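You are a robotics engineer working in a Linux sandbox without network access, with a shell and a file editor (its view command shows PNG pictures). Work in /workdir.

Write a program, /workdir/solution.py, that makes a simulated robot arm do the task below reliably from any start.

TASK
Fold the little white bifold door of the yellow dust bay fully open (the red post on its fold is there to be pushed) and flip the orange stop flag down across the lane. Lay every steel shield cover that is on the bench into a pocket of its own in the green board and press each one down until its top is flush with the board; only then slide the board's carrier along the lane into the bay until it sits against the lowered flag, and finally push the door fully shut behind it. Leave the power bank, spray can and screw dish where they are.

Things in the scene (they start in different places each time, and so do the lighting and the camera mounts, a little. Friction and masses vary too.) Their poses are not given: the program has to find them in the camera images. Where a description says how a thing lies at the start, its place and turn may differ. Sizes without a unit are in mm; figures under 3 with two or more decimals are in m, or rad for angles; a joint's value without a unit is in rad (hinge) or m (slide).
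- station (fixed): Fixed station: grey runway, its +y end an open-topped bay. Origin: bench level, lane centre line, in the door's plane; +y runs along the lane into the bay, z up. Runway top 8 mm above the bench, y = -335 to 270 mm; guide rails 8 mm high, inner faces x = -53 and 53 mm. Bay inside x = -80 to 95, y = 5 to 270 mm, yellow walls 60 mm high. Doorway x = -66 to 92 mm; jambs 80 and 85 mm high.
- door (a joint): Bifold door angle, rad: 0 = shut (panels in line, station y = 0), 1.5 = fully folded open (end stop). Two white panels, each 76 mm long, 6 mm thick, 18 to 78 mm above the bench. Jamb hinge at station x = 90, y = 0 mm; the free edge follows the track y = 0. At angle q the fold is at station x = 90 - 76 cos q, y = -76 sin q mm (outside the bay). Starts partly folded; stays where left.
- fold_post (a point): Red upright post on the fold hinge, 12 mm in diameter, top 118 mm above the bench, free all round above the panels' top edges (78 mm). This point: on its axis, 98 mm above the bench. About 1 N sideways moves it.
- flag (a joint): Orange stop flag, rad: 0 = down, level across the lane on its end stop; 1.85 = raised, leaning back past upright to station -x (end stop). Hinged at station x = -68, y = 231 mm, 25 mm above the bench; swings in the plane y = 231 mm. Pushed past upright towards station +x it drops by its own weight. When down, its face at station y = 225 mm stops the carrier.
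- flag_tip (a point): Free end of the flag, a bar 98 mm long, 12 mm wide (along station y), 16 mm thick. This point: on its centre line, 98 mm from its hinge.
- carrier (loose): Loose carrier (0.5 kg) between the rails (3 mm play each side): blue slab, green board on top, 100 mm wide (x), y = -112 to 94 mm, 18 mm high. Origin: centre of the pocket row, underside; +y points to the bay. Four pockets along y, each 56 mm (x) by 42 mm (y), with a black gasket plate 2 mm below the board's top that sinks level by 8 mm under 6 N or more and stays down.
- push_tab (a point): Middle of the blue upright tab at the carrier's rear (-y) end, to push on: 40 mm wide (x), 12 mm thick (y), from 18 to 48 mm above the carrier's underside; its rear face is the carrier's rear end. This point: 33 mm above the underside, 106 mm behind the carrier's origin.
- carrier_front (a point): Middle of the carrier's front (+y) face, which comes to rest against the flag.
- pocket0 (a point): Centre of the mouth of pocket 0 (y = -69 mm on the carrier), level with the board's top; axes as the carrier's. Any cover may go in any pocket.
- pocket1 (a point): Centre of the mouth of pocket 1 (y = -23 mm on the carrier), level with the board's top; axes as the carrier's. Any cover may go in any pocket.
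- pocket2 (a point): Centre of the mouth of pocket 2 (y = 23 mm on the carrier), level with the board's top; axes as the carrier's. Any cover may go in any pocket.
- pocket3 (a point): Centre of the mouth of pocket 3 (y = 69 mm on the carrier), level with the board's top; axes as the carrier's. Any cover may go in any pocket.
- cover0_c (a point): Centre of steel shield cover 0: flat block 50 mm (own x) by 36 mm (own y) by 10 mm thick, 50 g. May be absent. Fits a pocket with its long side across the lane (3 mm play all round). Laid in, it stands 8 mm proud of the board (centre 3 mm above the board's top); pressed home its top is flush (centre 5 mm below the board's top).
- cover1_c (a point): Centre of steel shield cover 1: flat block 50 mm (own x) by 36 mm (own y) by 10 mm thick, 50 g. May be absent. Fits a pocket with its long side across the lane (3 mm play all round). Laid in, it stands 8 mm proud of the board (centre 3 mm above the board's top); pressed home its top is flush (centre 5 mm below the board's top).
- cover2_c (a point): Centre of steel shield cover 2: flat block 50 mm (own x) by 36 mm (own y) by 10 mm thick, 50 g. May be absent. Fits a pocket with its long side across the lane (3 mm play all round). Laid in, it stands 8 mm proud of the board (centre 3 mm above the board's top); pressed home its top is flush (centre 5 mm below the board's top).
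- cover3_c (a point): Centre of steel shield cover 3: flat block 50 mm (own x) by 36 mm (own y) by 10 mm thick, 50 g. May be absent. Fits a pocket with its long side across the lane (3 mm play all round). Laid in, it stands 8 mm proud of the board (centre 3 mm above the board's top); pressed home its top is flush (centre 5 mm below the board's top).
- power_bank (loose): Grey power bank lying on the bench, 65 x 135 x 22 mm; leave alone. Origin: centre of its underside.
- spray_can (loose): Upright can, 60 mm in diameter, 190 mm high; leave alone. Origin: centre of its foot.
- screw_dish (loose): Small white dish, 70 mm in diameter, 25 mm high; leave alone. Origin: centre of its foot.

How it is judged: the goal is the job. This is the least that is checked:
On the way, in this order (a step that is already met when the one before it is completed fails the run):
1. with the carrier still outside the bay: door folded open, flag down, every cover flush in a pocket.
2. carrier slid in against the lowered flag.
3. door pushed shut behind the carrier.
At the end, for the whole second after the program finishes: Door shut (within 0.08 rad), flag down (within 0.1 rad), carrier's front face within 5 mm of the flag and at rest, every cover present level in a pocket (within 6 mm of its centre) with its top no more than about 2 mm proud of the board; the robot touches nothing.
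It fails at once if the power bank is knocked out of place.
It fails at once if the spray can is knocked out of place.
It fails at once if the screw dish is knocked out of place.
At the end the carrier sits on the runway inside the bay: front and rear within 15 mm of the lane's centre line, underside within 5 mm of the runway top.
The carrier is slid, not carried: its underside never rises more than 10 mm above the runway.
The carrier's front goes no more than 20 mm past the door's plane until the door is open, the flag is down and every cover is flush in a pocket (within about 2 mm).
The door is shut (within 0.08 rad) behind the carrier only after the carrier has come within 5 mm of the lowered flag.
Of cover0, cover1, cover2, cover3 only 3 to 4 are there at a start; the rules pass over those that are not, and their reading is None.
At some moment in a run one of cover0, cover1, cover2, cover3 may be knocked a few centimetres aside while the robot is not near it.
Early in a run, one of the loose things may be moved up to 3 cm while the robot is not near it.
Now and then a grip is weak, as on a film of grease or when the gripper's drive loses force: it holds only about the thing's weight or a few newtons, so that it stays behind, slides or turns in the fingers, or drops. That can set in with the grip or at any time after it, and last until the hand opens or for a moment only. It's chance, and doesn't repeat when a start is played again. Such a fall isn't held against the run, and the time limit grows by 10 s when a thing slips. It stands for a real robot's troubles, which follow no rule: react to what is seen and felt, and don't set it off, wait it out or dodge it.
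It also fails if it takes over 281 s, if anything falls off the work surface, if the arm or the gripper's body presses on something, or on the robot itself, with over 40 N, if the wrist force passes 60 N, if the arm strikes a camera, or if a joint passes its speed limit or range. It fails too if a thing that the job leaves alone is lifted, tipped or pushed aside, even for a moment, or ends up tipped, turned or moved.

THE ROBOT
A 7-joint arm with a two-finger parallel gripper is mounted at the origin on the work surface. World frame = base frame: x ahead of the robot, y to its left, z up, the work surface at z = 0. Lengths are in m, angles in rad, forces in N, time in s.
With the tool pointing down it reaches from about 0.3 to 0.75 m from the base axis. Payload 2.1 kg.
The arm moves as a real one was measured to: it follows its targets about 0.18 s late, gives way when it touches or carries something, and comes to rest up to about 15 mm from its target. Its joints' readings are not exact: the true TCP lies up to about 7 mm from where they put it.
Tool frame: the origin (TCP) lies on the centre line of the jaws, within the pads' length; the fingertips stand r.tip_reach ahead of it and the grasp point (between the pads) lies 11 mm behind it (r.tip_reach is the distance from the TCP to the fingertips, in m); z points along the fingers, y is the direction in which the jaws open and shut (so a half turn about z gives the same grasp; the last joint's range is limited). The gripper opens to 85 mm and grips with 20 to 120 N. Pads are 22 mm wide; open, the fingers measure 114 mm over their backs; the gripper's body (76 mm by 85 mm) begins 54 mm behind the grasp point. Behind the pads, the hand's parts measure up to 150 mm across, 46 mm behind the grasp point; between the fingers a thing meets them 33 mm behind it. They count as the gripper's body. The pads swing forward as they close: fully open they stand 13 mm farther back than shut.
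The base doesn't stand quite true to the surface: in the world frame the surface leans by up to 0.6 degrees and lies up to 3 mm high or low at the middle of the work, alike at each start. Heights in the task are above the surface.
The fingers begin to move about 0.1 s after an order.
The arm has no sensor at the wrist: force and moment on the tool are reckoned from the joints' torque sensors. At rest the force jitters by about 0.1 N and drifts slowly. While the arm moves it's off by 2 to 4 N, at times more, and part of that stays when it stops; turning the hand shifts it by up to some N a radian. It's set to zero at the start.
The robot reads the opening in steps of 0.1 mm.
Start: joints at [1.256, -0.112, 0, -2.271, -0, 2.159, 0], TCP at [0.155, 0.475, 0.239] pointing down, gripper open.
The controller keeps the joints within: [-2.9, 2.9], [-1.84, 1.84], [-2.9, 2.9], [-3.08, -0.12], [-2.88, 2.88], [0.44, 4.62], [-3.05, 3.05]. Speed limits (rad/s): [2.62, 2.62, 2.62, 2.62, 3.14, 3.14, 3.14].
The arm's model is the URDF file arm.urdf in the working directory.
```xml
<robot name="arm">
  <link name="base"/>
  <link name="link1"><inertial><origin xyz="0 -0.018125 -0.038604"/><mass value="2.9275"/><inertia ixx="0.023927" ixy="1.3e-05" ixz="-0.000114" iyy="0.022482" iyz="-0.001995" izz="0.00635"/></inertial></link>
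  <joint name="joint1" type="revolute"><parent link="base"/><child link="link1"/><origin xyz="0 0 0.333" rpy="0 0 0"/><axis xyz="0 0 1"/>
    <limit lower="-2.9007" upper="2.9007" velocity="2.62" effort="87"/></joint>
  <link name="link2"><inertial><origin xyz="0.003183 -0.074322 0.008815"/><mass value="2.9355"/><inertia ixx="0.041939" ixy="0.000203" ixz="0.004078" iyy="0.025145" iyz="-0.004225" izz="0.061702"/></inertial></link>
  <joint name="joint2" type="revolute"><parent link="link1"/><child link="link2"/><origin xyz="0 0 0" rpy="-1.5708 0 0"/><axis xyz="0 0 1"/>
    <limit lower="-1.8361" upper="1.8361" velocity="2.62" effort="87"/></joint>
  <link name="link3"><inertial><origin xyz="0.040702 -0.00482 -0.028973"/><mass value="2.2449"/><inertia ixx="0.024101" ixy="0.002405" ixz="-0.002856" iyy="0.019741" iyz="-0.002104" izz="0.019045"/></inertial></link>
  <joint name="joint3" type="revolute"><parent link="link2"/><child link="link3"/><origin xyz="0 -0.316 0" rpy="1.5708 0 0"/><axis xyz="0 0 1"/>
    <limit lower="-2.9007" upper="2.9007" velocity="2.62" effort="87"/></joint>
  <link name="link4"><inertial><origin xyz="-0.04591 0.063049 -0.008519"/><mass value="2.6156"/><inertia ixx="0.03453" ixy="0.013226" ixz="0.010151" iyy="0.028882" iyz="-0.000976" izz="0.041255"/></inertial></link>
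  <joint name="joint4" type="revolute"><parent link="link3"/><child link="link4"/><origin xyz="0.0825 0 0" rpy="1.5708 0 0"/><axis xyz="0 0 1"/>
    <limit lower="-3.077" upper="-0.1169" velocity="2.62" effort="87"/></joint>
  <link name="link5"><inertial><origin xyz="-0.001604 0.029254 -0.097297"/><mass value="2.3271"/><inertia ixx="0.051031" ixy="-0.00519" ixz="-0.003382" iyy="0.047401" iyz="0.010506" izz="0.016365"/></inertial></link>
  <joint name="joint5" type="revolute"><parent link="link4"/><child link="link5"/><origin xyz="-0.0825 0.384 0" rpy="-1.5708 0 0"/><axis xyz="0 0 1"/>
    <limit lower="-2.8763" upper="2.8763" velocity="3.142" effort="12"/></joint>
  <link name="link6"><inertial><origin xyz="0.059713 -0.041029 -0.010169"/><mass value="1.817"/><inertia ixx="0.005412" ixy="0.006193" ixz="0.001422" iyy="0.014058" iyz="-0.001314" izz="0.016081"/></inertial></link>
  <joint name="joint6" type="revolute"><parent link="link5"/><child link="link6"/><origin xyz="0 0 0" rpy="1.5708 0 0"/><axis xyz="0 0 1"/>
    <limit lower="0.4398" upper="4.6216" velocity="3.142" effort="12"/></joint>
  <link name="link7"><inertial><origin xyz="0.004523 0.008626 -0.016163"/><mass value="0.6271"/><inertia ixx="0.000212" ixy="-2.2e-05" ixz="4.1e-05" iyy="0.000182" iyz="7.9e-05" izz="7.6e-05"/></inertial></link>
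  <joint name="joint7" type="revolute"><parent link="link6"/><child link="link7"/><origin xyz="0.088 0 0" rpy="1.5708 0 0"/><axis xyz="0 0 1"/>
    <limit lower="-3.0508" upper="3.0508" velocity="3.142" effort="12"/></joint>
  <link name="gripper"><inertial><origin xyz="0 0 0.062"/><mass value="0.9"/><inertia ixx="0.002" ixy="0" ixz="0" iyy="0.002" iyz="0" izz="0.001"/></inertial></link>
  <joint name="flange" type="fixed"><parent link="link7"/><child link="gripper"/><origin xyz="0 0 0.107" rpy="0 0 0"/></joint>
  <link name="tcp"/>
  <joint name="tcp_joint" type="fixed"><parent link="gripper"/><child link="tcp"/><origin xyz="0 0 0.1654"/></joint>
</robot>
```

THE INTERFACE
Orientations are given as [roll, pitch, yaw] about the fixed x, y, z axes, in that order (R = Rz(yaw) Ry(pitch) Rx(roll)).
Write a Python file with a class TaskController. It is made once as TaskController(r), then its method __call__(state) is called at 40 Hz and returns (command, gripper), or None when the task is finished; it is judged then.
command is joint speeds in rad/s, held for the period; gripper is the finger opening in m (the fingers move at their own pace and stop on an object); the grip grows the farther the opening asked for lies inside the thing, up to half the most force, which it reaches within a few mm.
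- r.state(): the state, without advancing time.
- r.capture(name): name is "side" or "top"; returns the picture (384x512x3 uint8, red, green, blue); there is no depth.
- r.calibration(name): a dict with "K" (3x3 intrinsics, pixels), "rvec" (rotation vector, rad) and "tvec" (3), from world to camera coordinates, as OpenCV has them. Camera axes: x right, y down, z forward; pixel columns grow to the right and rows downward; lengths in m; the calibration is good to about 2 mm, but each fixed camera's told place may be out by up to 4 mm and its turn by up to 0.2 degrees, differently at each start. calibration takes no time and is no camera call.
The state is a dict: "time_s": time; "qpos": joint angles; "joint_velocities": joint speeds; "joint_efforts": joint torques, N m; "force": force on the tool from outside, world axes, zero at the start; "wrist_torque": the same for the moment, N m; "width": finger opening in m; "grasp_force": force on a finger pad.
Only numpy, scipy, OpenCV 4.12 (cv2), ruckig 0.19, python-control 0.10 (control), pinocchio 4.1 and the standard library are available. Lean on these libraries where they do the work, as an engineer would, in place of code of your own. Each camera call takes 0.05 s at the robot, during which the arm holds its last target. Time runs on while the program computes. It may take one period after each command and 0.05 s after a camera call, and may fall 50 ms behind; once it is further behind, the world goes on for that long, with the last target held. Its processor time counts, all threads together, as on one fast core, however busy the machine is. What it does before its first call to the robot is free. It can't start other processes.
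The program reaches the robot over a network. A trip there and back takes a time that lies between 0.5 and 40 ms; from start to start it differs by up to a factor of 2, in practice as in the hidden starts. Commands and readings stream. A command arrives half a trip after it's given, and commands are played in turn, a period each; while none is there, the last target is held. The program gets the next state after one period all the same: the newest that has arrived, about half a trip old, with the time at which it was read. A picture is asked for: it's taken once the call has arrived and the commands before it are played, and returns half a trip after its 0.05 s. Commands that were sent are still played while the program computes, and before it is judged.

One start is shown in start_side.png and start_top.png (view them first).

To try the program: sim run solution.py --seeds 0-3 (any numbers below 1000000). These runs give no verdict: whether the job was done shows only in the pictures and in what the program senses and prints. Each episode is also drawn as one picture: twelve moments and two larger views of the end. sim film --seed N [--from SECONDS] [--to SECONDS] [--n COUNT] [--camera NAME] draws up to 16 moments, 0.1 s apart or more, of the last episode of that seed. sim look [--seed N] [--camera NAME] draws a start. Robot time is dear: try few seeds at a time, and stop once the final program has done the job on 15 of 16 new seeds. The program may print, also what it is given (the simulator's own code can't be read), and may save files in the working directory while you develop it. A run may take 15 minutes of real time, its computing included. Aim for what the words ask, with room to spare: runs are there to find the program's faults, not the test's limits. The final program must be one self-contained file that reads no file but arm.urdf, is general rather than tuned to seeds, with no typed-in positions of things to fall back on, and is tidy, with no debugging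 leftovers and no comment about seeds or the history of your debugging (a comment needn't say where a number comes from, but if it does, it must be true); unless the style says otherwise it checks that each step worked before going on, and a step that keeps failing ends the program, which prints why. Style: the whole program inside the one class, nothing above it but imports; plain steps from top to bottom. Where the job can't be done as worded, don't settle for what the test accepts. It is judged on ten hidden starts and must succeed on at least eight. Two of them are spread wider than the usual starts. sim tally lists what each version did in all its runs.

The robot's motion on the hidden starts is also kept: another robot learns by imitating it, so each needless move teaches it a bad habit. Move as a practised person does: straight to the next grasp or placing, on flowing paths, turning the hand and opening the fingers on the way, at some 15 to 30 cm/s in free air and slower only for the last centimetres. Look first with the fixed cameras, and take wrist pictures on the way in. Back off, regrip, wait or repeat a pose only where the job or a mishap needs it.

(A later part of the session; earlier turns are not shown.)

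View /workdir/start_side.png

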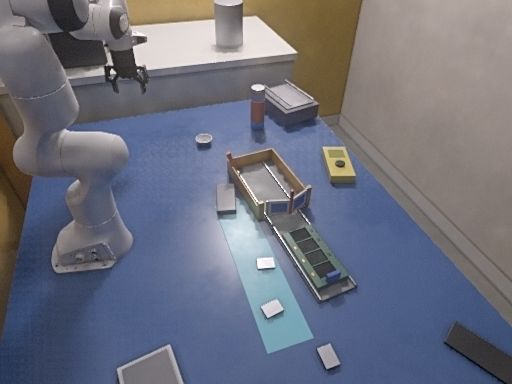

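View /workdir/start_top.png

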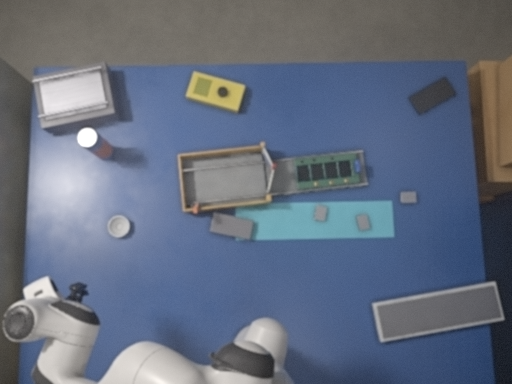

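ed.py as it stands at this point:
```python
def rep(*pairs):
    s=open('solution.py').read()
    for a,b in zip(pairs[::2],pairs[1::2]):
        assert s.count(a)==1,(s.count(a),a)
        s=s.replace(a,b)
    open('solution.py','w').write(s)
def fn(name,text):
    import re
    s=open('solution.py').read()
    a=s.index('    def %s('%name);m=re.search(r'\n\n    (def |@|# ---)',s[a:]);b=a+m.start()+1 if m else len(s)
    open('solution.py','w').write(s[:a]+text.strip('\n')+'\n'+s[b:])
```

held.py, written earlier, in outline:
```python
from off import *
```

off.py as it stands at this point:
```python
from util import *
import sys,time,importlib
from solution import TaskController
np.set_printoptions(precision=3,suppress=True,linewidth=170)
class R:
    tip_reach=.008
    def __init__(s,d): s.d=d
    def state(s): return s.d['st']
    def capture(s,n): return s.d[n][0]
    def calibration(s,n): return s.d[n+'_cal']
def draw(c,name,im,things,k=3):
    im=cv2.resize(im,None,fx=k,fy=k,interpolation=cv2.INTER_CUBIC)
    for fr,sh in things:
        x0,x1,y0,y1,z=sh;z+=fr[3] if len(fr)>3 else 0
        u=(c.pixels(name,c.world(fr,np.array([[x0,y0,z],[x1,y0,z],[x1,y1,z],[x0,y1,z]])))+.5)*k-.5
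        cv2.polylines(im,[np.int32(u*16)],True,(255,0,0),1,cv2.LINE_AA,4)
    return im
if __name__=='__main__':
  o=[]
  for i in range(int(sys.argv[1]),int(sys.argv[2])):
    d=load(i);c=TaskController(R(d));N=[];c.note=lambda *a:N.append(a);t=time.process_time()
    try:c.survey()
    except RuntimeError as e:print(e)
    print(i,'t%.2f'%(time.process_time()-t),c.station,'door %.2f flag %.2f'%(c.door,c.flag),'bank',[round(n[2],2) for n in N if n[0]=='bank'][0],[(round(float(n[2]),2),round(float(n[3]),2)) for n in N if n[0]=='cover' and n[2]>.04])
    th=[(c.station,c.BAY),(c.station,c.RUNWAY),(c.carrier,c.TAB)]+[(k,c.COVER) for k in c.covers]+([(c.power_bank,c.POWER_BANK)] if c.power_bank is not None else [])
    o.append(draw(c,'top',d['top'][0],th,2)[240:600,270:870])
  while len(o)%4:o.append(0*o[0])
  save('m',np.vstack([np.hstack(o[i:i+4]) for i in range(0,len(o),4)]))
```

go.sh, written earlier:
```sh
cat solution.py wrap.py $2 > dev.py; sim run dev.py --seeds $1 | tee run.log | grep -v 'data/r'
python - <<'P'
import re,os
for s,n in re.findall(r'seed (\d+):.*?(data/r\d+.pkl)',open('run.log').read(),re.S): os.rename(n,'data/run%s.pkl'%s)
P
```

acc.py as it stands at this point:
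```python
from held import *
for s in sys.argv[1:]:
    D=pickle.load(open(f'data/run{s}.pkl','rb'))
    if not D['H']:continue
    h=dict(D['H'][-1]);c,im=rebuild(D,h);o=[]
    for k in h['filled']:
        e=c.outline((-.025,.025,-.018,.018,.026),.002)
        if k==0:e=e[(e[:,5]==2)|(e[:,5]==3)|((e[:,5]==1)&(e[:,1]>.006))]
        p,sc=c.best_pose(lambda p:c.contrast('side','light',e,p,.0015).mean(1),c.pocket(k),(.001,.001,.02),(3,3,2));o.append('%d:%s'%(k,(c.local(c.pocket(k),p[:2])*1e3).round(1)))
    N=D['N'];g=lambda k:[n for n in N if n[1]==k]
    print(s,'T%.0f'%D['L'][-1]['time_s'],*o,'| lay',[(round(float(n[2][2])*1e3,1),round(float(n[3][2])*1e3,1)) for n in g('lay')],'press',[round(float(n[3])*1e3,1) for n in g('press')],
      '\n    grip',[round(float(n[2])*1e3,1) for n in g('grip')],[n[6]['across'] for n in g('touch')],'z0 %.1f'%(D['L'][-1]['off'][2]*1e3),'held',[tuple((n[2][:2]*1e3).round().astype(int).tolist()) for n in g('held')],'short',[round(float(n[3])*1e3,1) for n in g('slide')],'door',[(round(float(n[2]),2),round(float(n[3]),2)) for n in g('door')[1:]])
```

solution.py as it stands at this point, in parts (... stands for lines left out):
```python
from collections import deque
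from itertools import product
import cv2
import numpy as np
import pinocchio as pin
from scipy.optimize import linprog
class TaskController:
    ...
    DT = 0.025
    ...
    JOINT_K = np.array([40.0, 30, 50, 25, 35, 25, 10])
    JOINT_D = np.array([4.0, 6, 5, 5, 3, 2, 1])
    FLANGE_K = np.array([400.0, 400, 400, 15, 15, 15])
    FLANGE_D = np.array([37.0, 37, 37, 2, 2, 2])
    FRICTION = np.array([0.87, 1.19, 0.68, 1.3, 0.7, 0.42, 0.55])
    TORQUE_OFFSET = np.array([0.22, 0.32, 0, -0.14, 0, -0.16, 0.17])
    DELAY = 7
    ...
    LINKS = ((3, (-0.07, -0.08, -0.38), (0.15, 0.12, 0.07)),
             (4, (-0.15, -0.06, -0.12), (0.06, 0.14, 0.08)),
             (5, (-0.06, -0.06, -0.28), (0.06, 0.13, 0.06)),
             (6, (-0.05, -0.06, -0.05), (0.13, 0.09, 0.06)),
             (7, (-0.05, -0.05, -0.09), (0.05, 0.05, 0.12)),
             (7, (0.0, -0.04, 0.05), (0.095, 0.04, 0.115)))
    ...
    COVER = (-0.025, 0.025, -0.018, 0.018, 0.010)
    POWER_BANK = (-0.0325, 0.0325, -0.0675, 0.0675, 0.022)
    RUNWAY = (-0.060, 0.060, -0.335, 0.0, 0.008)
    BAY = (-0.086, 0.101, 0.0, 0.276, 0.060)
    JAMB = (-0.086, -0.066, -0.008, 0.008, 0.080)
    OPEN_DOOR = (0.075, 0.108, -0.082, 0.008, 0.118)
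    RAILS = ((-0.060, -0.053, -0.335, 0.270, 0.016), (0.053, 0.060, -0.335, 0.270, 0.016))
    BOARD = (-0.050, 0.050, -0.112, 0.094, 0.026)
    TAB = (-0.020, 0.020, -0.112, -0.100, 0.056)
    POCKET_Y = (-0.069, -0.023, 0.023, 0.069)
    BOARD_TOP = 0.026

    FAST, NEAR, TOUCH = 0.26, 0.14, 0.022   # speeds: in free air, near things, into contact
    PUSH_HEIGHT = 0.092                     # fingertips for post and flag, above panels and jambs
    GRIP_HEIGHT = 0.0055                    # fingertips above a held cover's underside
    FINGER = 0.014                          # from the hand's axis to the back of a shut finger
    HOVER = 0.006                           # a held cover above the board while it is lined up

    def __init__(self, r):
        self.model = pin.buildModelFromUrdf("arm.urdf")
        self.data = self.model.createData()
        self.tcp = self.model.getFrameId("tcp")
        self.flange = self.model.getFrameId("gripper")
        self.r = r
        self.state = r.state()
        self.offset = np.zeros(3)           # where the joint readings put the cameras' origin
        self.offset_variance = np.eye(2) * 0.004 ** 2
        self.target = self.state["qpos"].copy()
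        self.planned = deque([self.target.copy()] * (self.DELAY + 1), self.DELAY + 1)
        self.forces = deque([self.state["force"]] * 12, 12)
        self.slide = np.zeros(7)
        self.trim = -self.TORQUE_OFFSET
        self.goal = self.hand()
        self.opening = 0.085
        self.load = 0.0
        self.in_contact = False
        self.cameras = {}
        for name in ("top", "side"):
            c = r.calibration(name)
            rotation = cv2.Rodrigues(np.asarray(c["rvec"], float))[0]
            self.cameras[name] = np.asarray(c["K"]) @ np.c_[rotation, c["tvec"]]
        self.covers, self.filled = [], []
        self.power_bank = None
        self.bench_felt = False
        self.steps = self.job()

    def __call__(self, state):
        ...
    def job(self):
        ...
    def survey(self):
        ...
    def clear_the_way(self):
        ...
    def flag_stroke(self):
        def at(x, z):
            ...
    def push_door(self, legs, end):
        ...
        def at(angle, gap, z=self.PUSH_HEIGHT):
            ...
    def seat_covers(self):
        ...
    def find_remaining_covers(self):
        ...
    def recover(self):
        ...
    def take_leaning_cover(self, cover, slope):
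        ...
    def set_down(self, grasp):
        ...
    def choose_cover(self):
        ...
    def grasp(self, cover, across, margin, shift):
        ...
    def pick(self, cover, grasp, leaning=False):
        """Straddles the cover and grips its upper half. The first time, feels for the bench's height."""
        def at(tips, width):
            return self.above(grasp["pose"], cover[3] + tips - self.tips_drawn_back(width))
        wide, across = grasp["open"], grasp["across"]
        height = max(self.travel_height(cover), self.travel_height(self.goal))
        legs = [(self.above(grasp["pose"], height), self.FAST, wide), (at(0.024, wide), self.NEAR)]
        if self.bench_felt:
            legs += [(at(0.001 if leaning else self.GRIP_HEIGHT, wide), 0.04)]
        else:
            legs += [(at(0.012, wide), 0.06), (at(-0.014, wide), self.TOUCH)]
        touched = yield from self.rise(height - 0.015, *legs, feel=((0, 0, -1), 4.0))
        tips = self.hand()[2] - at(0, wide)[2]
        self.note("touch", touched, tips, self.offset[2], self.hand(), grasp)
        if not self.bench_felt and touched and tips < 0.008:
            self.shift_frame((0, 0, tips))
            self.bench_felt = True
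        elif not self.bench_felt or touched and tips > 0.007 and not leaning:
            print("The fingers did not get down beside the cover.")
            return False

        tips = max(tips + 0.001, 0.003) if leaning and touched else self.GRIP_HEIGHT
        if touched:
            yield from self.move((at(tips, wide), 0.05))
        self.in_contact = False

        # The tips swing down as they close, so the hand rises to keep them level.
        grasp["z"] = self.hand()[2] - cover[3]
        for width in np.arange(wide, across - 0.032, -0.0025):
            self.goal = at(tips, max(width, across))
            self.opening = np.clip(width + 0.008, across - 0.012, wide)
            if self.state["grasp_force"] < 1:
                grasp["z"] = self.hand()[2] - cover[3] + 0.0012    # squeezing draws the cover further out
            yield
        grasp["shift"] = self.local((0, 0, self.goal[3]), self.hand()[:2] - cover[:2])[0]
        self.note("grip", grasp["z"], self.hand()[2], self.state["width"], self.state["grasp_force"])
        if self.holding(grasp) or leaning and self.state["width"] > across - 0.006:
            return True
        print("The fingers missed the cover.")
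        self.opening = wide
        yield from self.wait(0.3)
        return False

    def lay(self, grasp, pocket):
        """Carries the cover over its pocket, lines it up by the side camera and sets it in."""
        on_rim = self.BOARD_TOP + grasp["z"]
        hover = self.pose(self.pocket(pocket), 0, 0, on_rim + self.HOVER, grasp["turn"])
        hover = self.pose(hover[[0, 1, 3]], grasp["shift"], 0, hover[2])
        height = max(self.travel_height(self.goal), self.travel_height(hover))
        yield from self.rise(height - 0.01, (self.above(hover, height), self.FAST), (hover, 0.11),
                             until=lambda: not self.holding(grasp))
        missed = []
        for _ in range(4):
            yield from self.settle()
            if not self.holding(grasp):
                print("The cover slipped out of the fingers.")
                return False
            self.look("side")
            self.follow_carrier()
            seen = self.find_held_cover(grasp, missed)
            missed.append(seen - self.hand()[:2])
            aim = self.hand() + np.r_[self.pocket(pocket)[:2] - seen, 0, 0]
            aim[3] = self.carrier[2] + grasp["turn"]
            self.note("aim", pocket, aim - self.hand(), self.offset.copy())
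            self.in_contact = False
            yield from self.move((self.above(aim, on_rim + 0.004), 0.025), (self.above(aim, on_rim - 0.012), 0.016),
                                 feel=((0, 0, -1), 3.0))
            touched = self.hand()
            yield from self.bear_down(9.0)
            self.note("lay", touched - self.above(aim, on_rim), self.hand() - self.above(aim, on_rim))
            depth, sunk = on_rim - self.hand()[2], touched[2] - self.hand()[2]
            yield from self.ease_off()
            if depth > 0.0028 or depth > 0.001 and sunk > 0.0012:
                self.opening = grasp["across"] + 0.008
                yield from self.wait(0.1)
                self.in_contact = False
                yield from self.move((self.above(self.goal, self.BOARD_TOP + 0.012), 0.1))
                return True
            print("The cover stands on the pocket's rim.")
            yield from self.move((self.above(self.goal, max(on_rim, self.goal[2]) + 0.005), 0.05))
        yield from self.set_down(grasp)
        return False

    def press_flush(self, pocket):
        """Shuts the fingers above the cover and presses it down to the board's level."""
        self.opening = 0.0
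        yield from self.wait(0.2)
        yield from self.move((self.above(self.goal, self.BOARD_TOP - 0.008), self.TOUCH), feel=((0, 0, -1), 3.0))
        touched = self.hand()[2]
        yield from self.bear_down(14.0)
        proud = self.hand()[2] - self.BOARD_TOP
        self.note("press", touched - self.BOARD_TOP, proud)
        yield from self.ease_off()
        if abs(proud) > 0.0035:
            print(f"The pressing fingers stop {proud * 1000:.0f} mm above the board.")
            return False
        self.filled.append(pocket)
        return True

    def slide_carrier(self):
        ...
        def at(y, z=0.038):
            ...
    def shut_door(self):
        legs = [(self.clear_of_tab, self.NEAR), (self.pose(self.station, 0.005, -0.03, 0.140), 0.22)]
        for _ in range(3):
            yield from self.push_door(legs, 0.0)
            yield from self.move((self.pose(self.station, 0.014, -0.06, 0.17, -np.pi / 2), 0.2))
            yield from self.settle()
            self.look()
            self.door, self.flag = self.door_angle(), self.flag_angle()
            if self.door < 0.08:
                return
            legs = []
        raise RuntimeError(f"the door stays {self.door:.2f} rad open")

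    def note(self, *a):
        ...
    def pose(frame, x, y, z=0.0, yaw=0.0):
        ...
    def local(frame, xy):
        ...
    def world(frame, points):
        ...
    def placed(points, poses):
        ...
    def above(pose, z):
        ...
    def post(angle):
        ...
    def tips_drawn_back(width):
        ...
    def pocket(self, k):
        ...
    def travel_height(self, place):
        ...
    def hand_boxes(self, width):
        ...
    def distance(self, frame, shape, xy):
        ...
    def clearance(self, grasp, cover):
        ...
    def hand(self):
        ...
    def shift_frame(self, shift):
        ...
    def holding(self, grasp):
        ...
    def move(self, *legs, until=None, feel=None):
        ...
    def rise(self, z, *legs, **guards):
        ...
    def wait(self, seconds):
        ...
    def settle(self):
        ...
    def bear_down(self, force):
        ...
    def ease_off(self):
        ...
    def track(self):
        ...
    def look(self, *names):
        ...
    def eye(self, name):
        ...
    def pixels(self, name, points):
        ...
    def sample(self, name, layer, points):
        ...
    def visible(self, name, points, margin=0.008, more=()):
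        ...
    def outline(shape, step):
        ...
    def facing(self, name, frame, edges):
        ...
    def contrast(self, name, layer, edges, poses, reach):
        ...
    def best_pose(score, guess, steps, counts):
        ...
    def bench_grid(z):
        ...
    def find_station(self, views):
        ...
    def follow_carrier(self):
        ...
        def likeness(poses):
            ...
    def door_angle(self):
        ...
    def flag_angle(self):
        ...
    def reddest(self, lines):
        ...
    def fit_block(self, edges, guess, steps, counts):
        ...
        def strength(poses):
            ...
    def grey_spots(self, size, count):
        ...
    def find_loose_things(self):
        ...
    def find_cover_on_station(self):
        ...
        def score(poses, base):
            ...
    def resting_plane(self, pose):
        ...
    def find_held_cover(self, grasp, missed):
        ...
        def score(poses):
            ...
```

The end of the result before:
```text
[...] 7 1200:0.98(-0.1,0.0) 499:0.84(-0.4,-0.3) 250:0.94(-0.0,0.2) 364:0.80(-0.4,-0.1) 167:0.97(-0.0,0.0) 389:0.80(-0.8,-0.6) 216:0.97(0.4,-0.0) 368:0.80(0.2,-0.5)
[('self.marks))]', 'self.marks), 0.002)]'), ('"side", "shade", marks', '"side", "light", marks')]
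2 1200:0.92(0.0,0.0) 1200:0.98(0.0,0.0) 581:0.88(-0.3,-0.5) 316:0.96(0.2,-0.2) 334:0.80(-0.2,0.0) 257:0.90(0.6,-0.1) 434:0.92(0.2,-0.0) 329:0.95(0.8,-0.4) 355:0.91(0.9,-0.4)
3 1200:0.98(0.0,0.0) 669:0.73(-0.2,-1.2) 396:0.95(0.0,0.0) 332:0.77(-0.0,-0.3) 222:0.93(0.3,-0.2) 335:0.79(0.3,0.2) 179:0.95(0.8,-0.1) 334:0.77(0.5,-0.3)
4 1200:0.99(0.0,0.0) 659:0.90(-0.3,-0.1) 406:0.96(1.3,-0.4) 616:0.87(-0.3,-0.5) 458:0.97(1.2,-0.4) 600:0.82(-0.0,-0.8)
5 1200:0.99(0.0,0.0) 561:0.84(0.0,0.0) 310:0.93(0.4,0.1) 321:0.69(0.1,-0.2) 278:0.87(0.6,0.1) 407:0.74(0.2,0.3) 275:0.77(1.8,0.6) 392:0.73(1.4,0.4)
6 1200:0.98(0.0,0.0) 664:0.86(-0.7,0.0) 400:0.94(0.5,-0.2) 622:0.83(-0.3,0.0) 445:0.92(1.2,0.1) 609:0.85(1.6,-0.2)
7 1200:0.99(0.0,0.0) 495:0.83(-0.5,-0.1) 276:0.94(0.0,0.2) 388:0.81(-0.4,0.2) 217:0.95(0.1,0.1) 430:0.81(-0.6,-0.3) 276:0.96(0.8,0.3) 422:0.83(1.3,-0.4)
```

```bash
cd /workdir; python - <<'E'
from ed import *
rep('GRIP_HEIGHT = 0.0055 ','GRIP_HEIGHT = 0.005  ','across - 0.032, -0.0025','across - 0.036, -0.0025','width + 0.008, across','width + 0.013, across',
'''            depth, sunk = on_rim - self.hand()[2], touched[2] - self.hand()[2]
''','''            # Inside the pocket the gasket gives way until the fingertips meet the board.
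            sunk = touched[2] - self.hand()[2]
            tips = self.hand()[2] + self.tips_drawn_back(grasp["across"]) - self.board_level
''','if depth > 0.0028 or depth > 0.001 and sunk > 0.0012:','if tips < 0.002 or tips < 0.004 and sunk > 0.002:',
'''        proud = self.hand()[2] - self.BOARD_TOP
''','''        proud = self.hand()[2] - self.board_level
''','''        self.filled.append(pocket)
''','''        self.filled.append(pocket)
        self.board_level += proud
''','''        self.bench_felt = False
''','''        self.bench_felt = False
        self.board_level = self.BOARD_TOP   # as last felt by the fingertips
''','if self.door < 0.08:','if self.door < 0.09:')
E
cat > drop.py <<'E'

Dev=TaskController
class TaskController(Dev):
    CAP=200
    PLAN=[-.062,-.035,'hover',-.085]
    def __init__(s,r):
        s.done=set();s.arm=None;s.tick=0;Dev.__init__(s,r)
    def lay(s,g,p):
        k=len(s.filled)
        if k not in s.done: s.done.add(k);s.arm=s.PLAN[k]
        r=yield from Dev.lay(s,g,p);s.arm=None;return r
    def find_held_cover(s,g,m):
        p=Dev.find_held_cover(s,g,m)
        if s.arm=='hover':s.tick=-22;s.arm=None
        if s.arm=='bias':s.arm=None;p=p+[.006,0]
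        return p
    def job(s):
        yield from Dev.job(s)
        yield from s.move((s.pose(s.station,-.1,-.3,.2,-1.5),.26));yield from s.settle();s.look();s.door_angle()
    def __call__(s,st):
        o=Dev.__call__(s,st)
        if isinstance(s.arm,float) and s.local(s.station,s.hand()[:2])[0]>s.arm-.045: s.tick=4;s.arm=None;print('forced drop')
        if s.tick<0:
            s.tick+=1
            if s.tick==0:s.tick=4;print('forced drop at hover')
        if s.tick>0 and o: s.tick-=1;return o[0],.062
        return o
E
cat > rec.py <<'E'
from held import *
o=[]
for s in sys.argv[1:]:
    D=pickle.load(open(f'data/run{s}.pkl','rb'));c,_=rebuild(D,D['H'][0])
    for n in D['N']:
        if n[1]=='onstation':
            st=[x for x in D['N'] if x[1]=='stray' and x[0]==n[0]];pose=st[0][2] if st else np.r_[n[2],.015]
            print(s,'%.1f'%n[0],c.local(c.station,pose[:2])*1e3,pose[2:],n[3],st[0][3] if st else '');r=[]
            for name in('top','side'):
                im=[p for p in D['pics'] if p[0]==name and p[2]['time_s']<=n[0]+.01][-1][1];u=np.int32(c.pixels(name,c.pose(c.station,0,-.2,.02)[:3]))-55
                u=np.maximum(u,0);a=draw(c,name,im,[(pose,c.COVER)],4)[u[1]*4:u[1]*4+440,u[0]*4:u[0]*4+440].copy();cv2.putText(a,'%s %.1f'%(s,n[0]),(3,15),0,.5,(255,255,0));r.append(a)
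            o.append(np.hstack(r))
if len(o)%2:o.append(0*o[0])
save('r',np.vstack([np.hstack(o[i:i+2]) for i in range(0,len(o),2)]))
E
bash go.sh 8-9 drop.py; python acc.py 8 9; python rec.py 8 9
```

View /workdir/pics/r.png

```text
seed 8: ran (82.13 s, 1.77 s of it while the program computed)
  peaks (forces smoothed over 0.04 s; joint_speed as a share of its limit): {'wrist_N': 18.19, 'joint_speed': 0.47}
  printed:
    forced drop
    The cover slipped out of the fingers.
    forced drop
    The cover slipped out of the fingers.
    The cover stands on the pocket's rim.
    forced drop at hover
    forced drop
    The cover slipped out of the fingers.
    Done.
seed 9: ran (88.55 s, 2.77 s of it while the program computed)
  peaks (forces smoothed over 0.04 s; joint_speed as a share of its limit): {'wrist_N': 18.0, 'joint_speed': 0.48}
  printed:
    forced drop
    The cover slipped out of the fingers.
    forced drop
    The cover slipped out of the fingers.
    The fingers missed the cover.
    The fingers missed the cover.
    forced drop at hover
    forced drop
    The cover slipped out of the fingers.
    Done.
seed 8 drawn, picture: /workdir/pics/film_36_8.png
seed 9 drawn, picture: /workdir/pics/film_36_9.png
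2 run
8 T81 0:[1.6 3.9] 1:[3.1 0.3] 2:[ 0.3 -1.1] | lay [(-2.2, -5.8), (1.3, 0.7), (-0.7, -6.3), (-0.5, -5.3), (-0.8, -5.2)] press [-1.4, 0.2, 0.3, 0.2] 
    grip [3.6, 2.3, 2.0, 2.4, 2.4, 4.2, 4.0] [0.05, 0.05, 0.05, 0.05, 0.05, 0.036, 0.036] z0 -1.7 held [(-2, 0), (-1, -2), (-2, -2), (0, -5), (1, 1)] short [2.1] door [(1.5, 0.0), (0.02, 0.05), (0.02, -0.1)]
9 T87 0:[-0.9 -1. ] 1:[-0.4 -0.6] 2:[-1.6  0.4] | lay [(-3.3, -6.6), (-0.9, -6.1), (-2.8, -6.3)] press [-2.0, 0.1, 0.2, 0.2] 
    grip [3.7, 2.5, 2.0, 3.0, 3.3, 2.6, 4.6, 4.5] [0.05, 0.05, 0.05, 0.05, 0.05, 0.05, 0.036, 0.036] z0 -1.3 held [(1, 4), (-1, 4), (-1, 1)] short [0.3] door [(1.47, 0.05), (0.02, 0.15), (0.01, -0.1)]
8 31.6 [  -7.199 -222.946] [3.044 0.026] 0.6220909503102303 [-0. -0.]
9 32.3 [  -9.875 -211.375] [0.015 0.026] 0.6619855710331883 [-0. -0.]
9 39.8 [  -3.875 -212.75 ] [0.015 0.026] 0.6329393470287323 [-0. -0.]
9 47.3 [   0.387 -212.733] [0.031 0.026] 0.5385523281778608 [-0. -0.]
```

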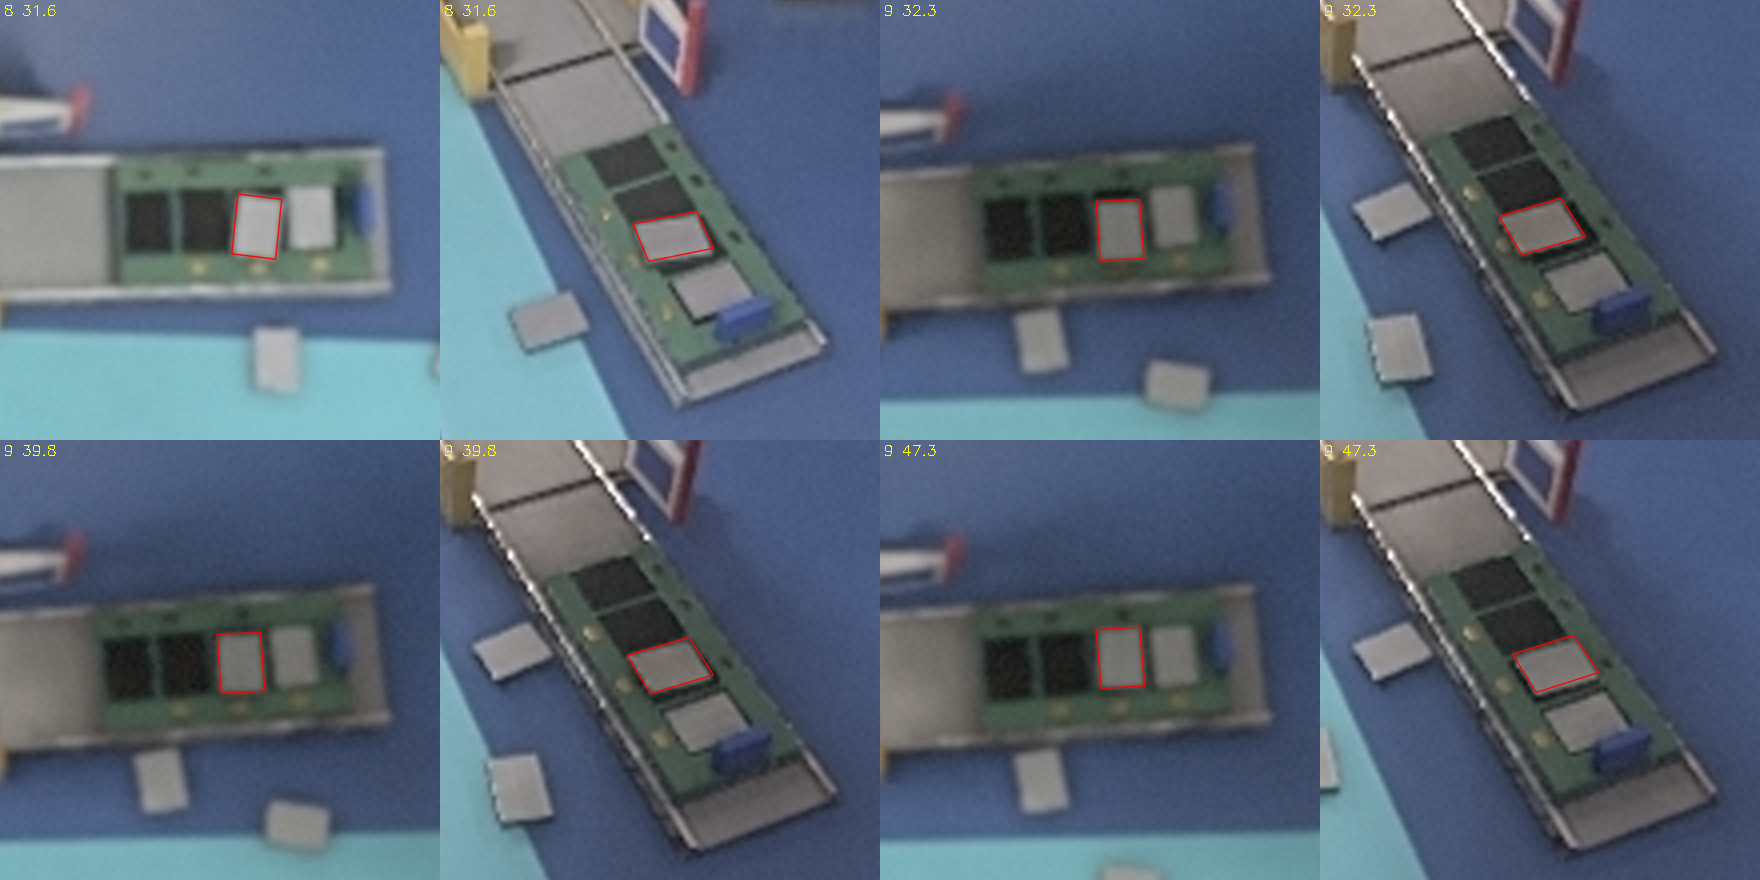

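```bash
cd /workdir; cat > tilt.py <<'E'
from off import *
A=[];b=[];S=[]
for s in range(1,10):
    D=pickle.load(open(f'data/run{s}.pkl','rb'));L=D['L'];t=np.array([l['time_s'] for l in L]);first=True
    for n in D['N']:
        l=L[min(np.searchsorted(t,n[0])-1,len(L)-1)]
        if n[1]=='touch' and first: first=False;A.append([*n[5][:2],0]);b.append(n[3]);S.append(s)
        if n[1]=='press':A.append([*l['hand'][:2],1]);b.append(l['hand'][2]+l['off'][2]-.026);S.append(s)
A=np.array(A)-[.5,-.2,0];b=np.array(b)*1e3;S=np.array(S)
for M in(np.c_[A,S[:,None]==np.arange(1,10)],np.c_[A[:,:2],S[:,None]==np.arange(1,10)],np.c_[A[:,:2],np.ones(len(b))]):
    x=np.linalg.lstsq(M,b,rcond=None)[0];print(x,np.std(M@x-b),np.abs(M@x-b).max())
E
python tilt.py; python - <<'E'
import pickle,numpy as np
for s in range(1,8):
    D=pickle.load(open(f'data/run{s}.pkl','rb'));L=D['L'];t=np.array([l['time_s'] for l in L]);F=np.array([l['grasp_force'] for l in L])
    print(s,[np.round(F[np.searchsorted(t,n[0]+np.array([0,.3,1,2]))]).astype(int).tolist() for n in D['N'] if n[1]=='grip'])
E
```

```text
[-4.3    4.432 -0.224 -2.19  -2.225 -2.076 -2.177 -2.259 -2.369 -2.175 -2.304 -2.187] 0.06361505508291165 0.16801132662173401
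[-5.863  4.335 -2.291 -2.3   -2.146 -2.299 -2.41  -2.582 -2.302 -2.444 -2.257] 0.0651223789943415 0.17521701607738382
[-5.16   4.445 -2.362] 0.12330263196720344 0.42397966920930585
1 [[59, 9, 9, 9], [64, 64, 64, 64], [62, 15, 15, 15], [63, 63, 63, 63], [62, 62, 63, 63]]
2 [[62, 62, 62, 62], [63, 63, 63, 63], [60, 60, 60, 61], [62, 62, 62, 62]]
3 [[62, 62, 62, 62], [62, 62, 62, 62], [62, 62, 62, 62], [64, 64, 64, 64]]
4 [[62, 62, 62, 62], [63, 63, 63, 63], [62, 62, 62, 62]]
5 [[62, 27, 26, 26], [62, 62, 62, 62], [60, 60, 72, 72], [59, 59, 60, 60]]
6 [[61, 15, 14, 14], [63, 63, 63, 63], [63, 63, 63, 63]]
7 [[62, 62, 62, 62], [62, 62, 62, 62], [62, 62, 62, 62], [62, 62, 62, 62]]
```

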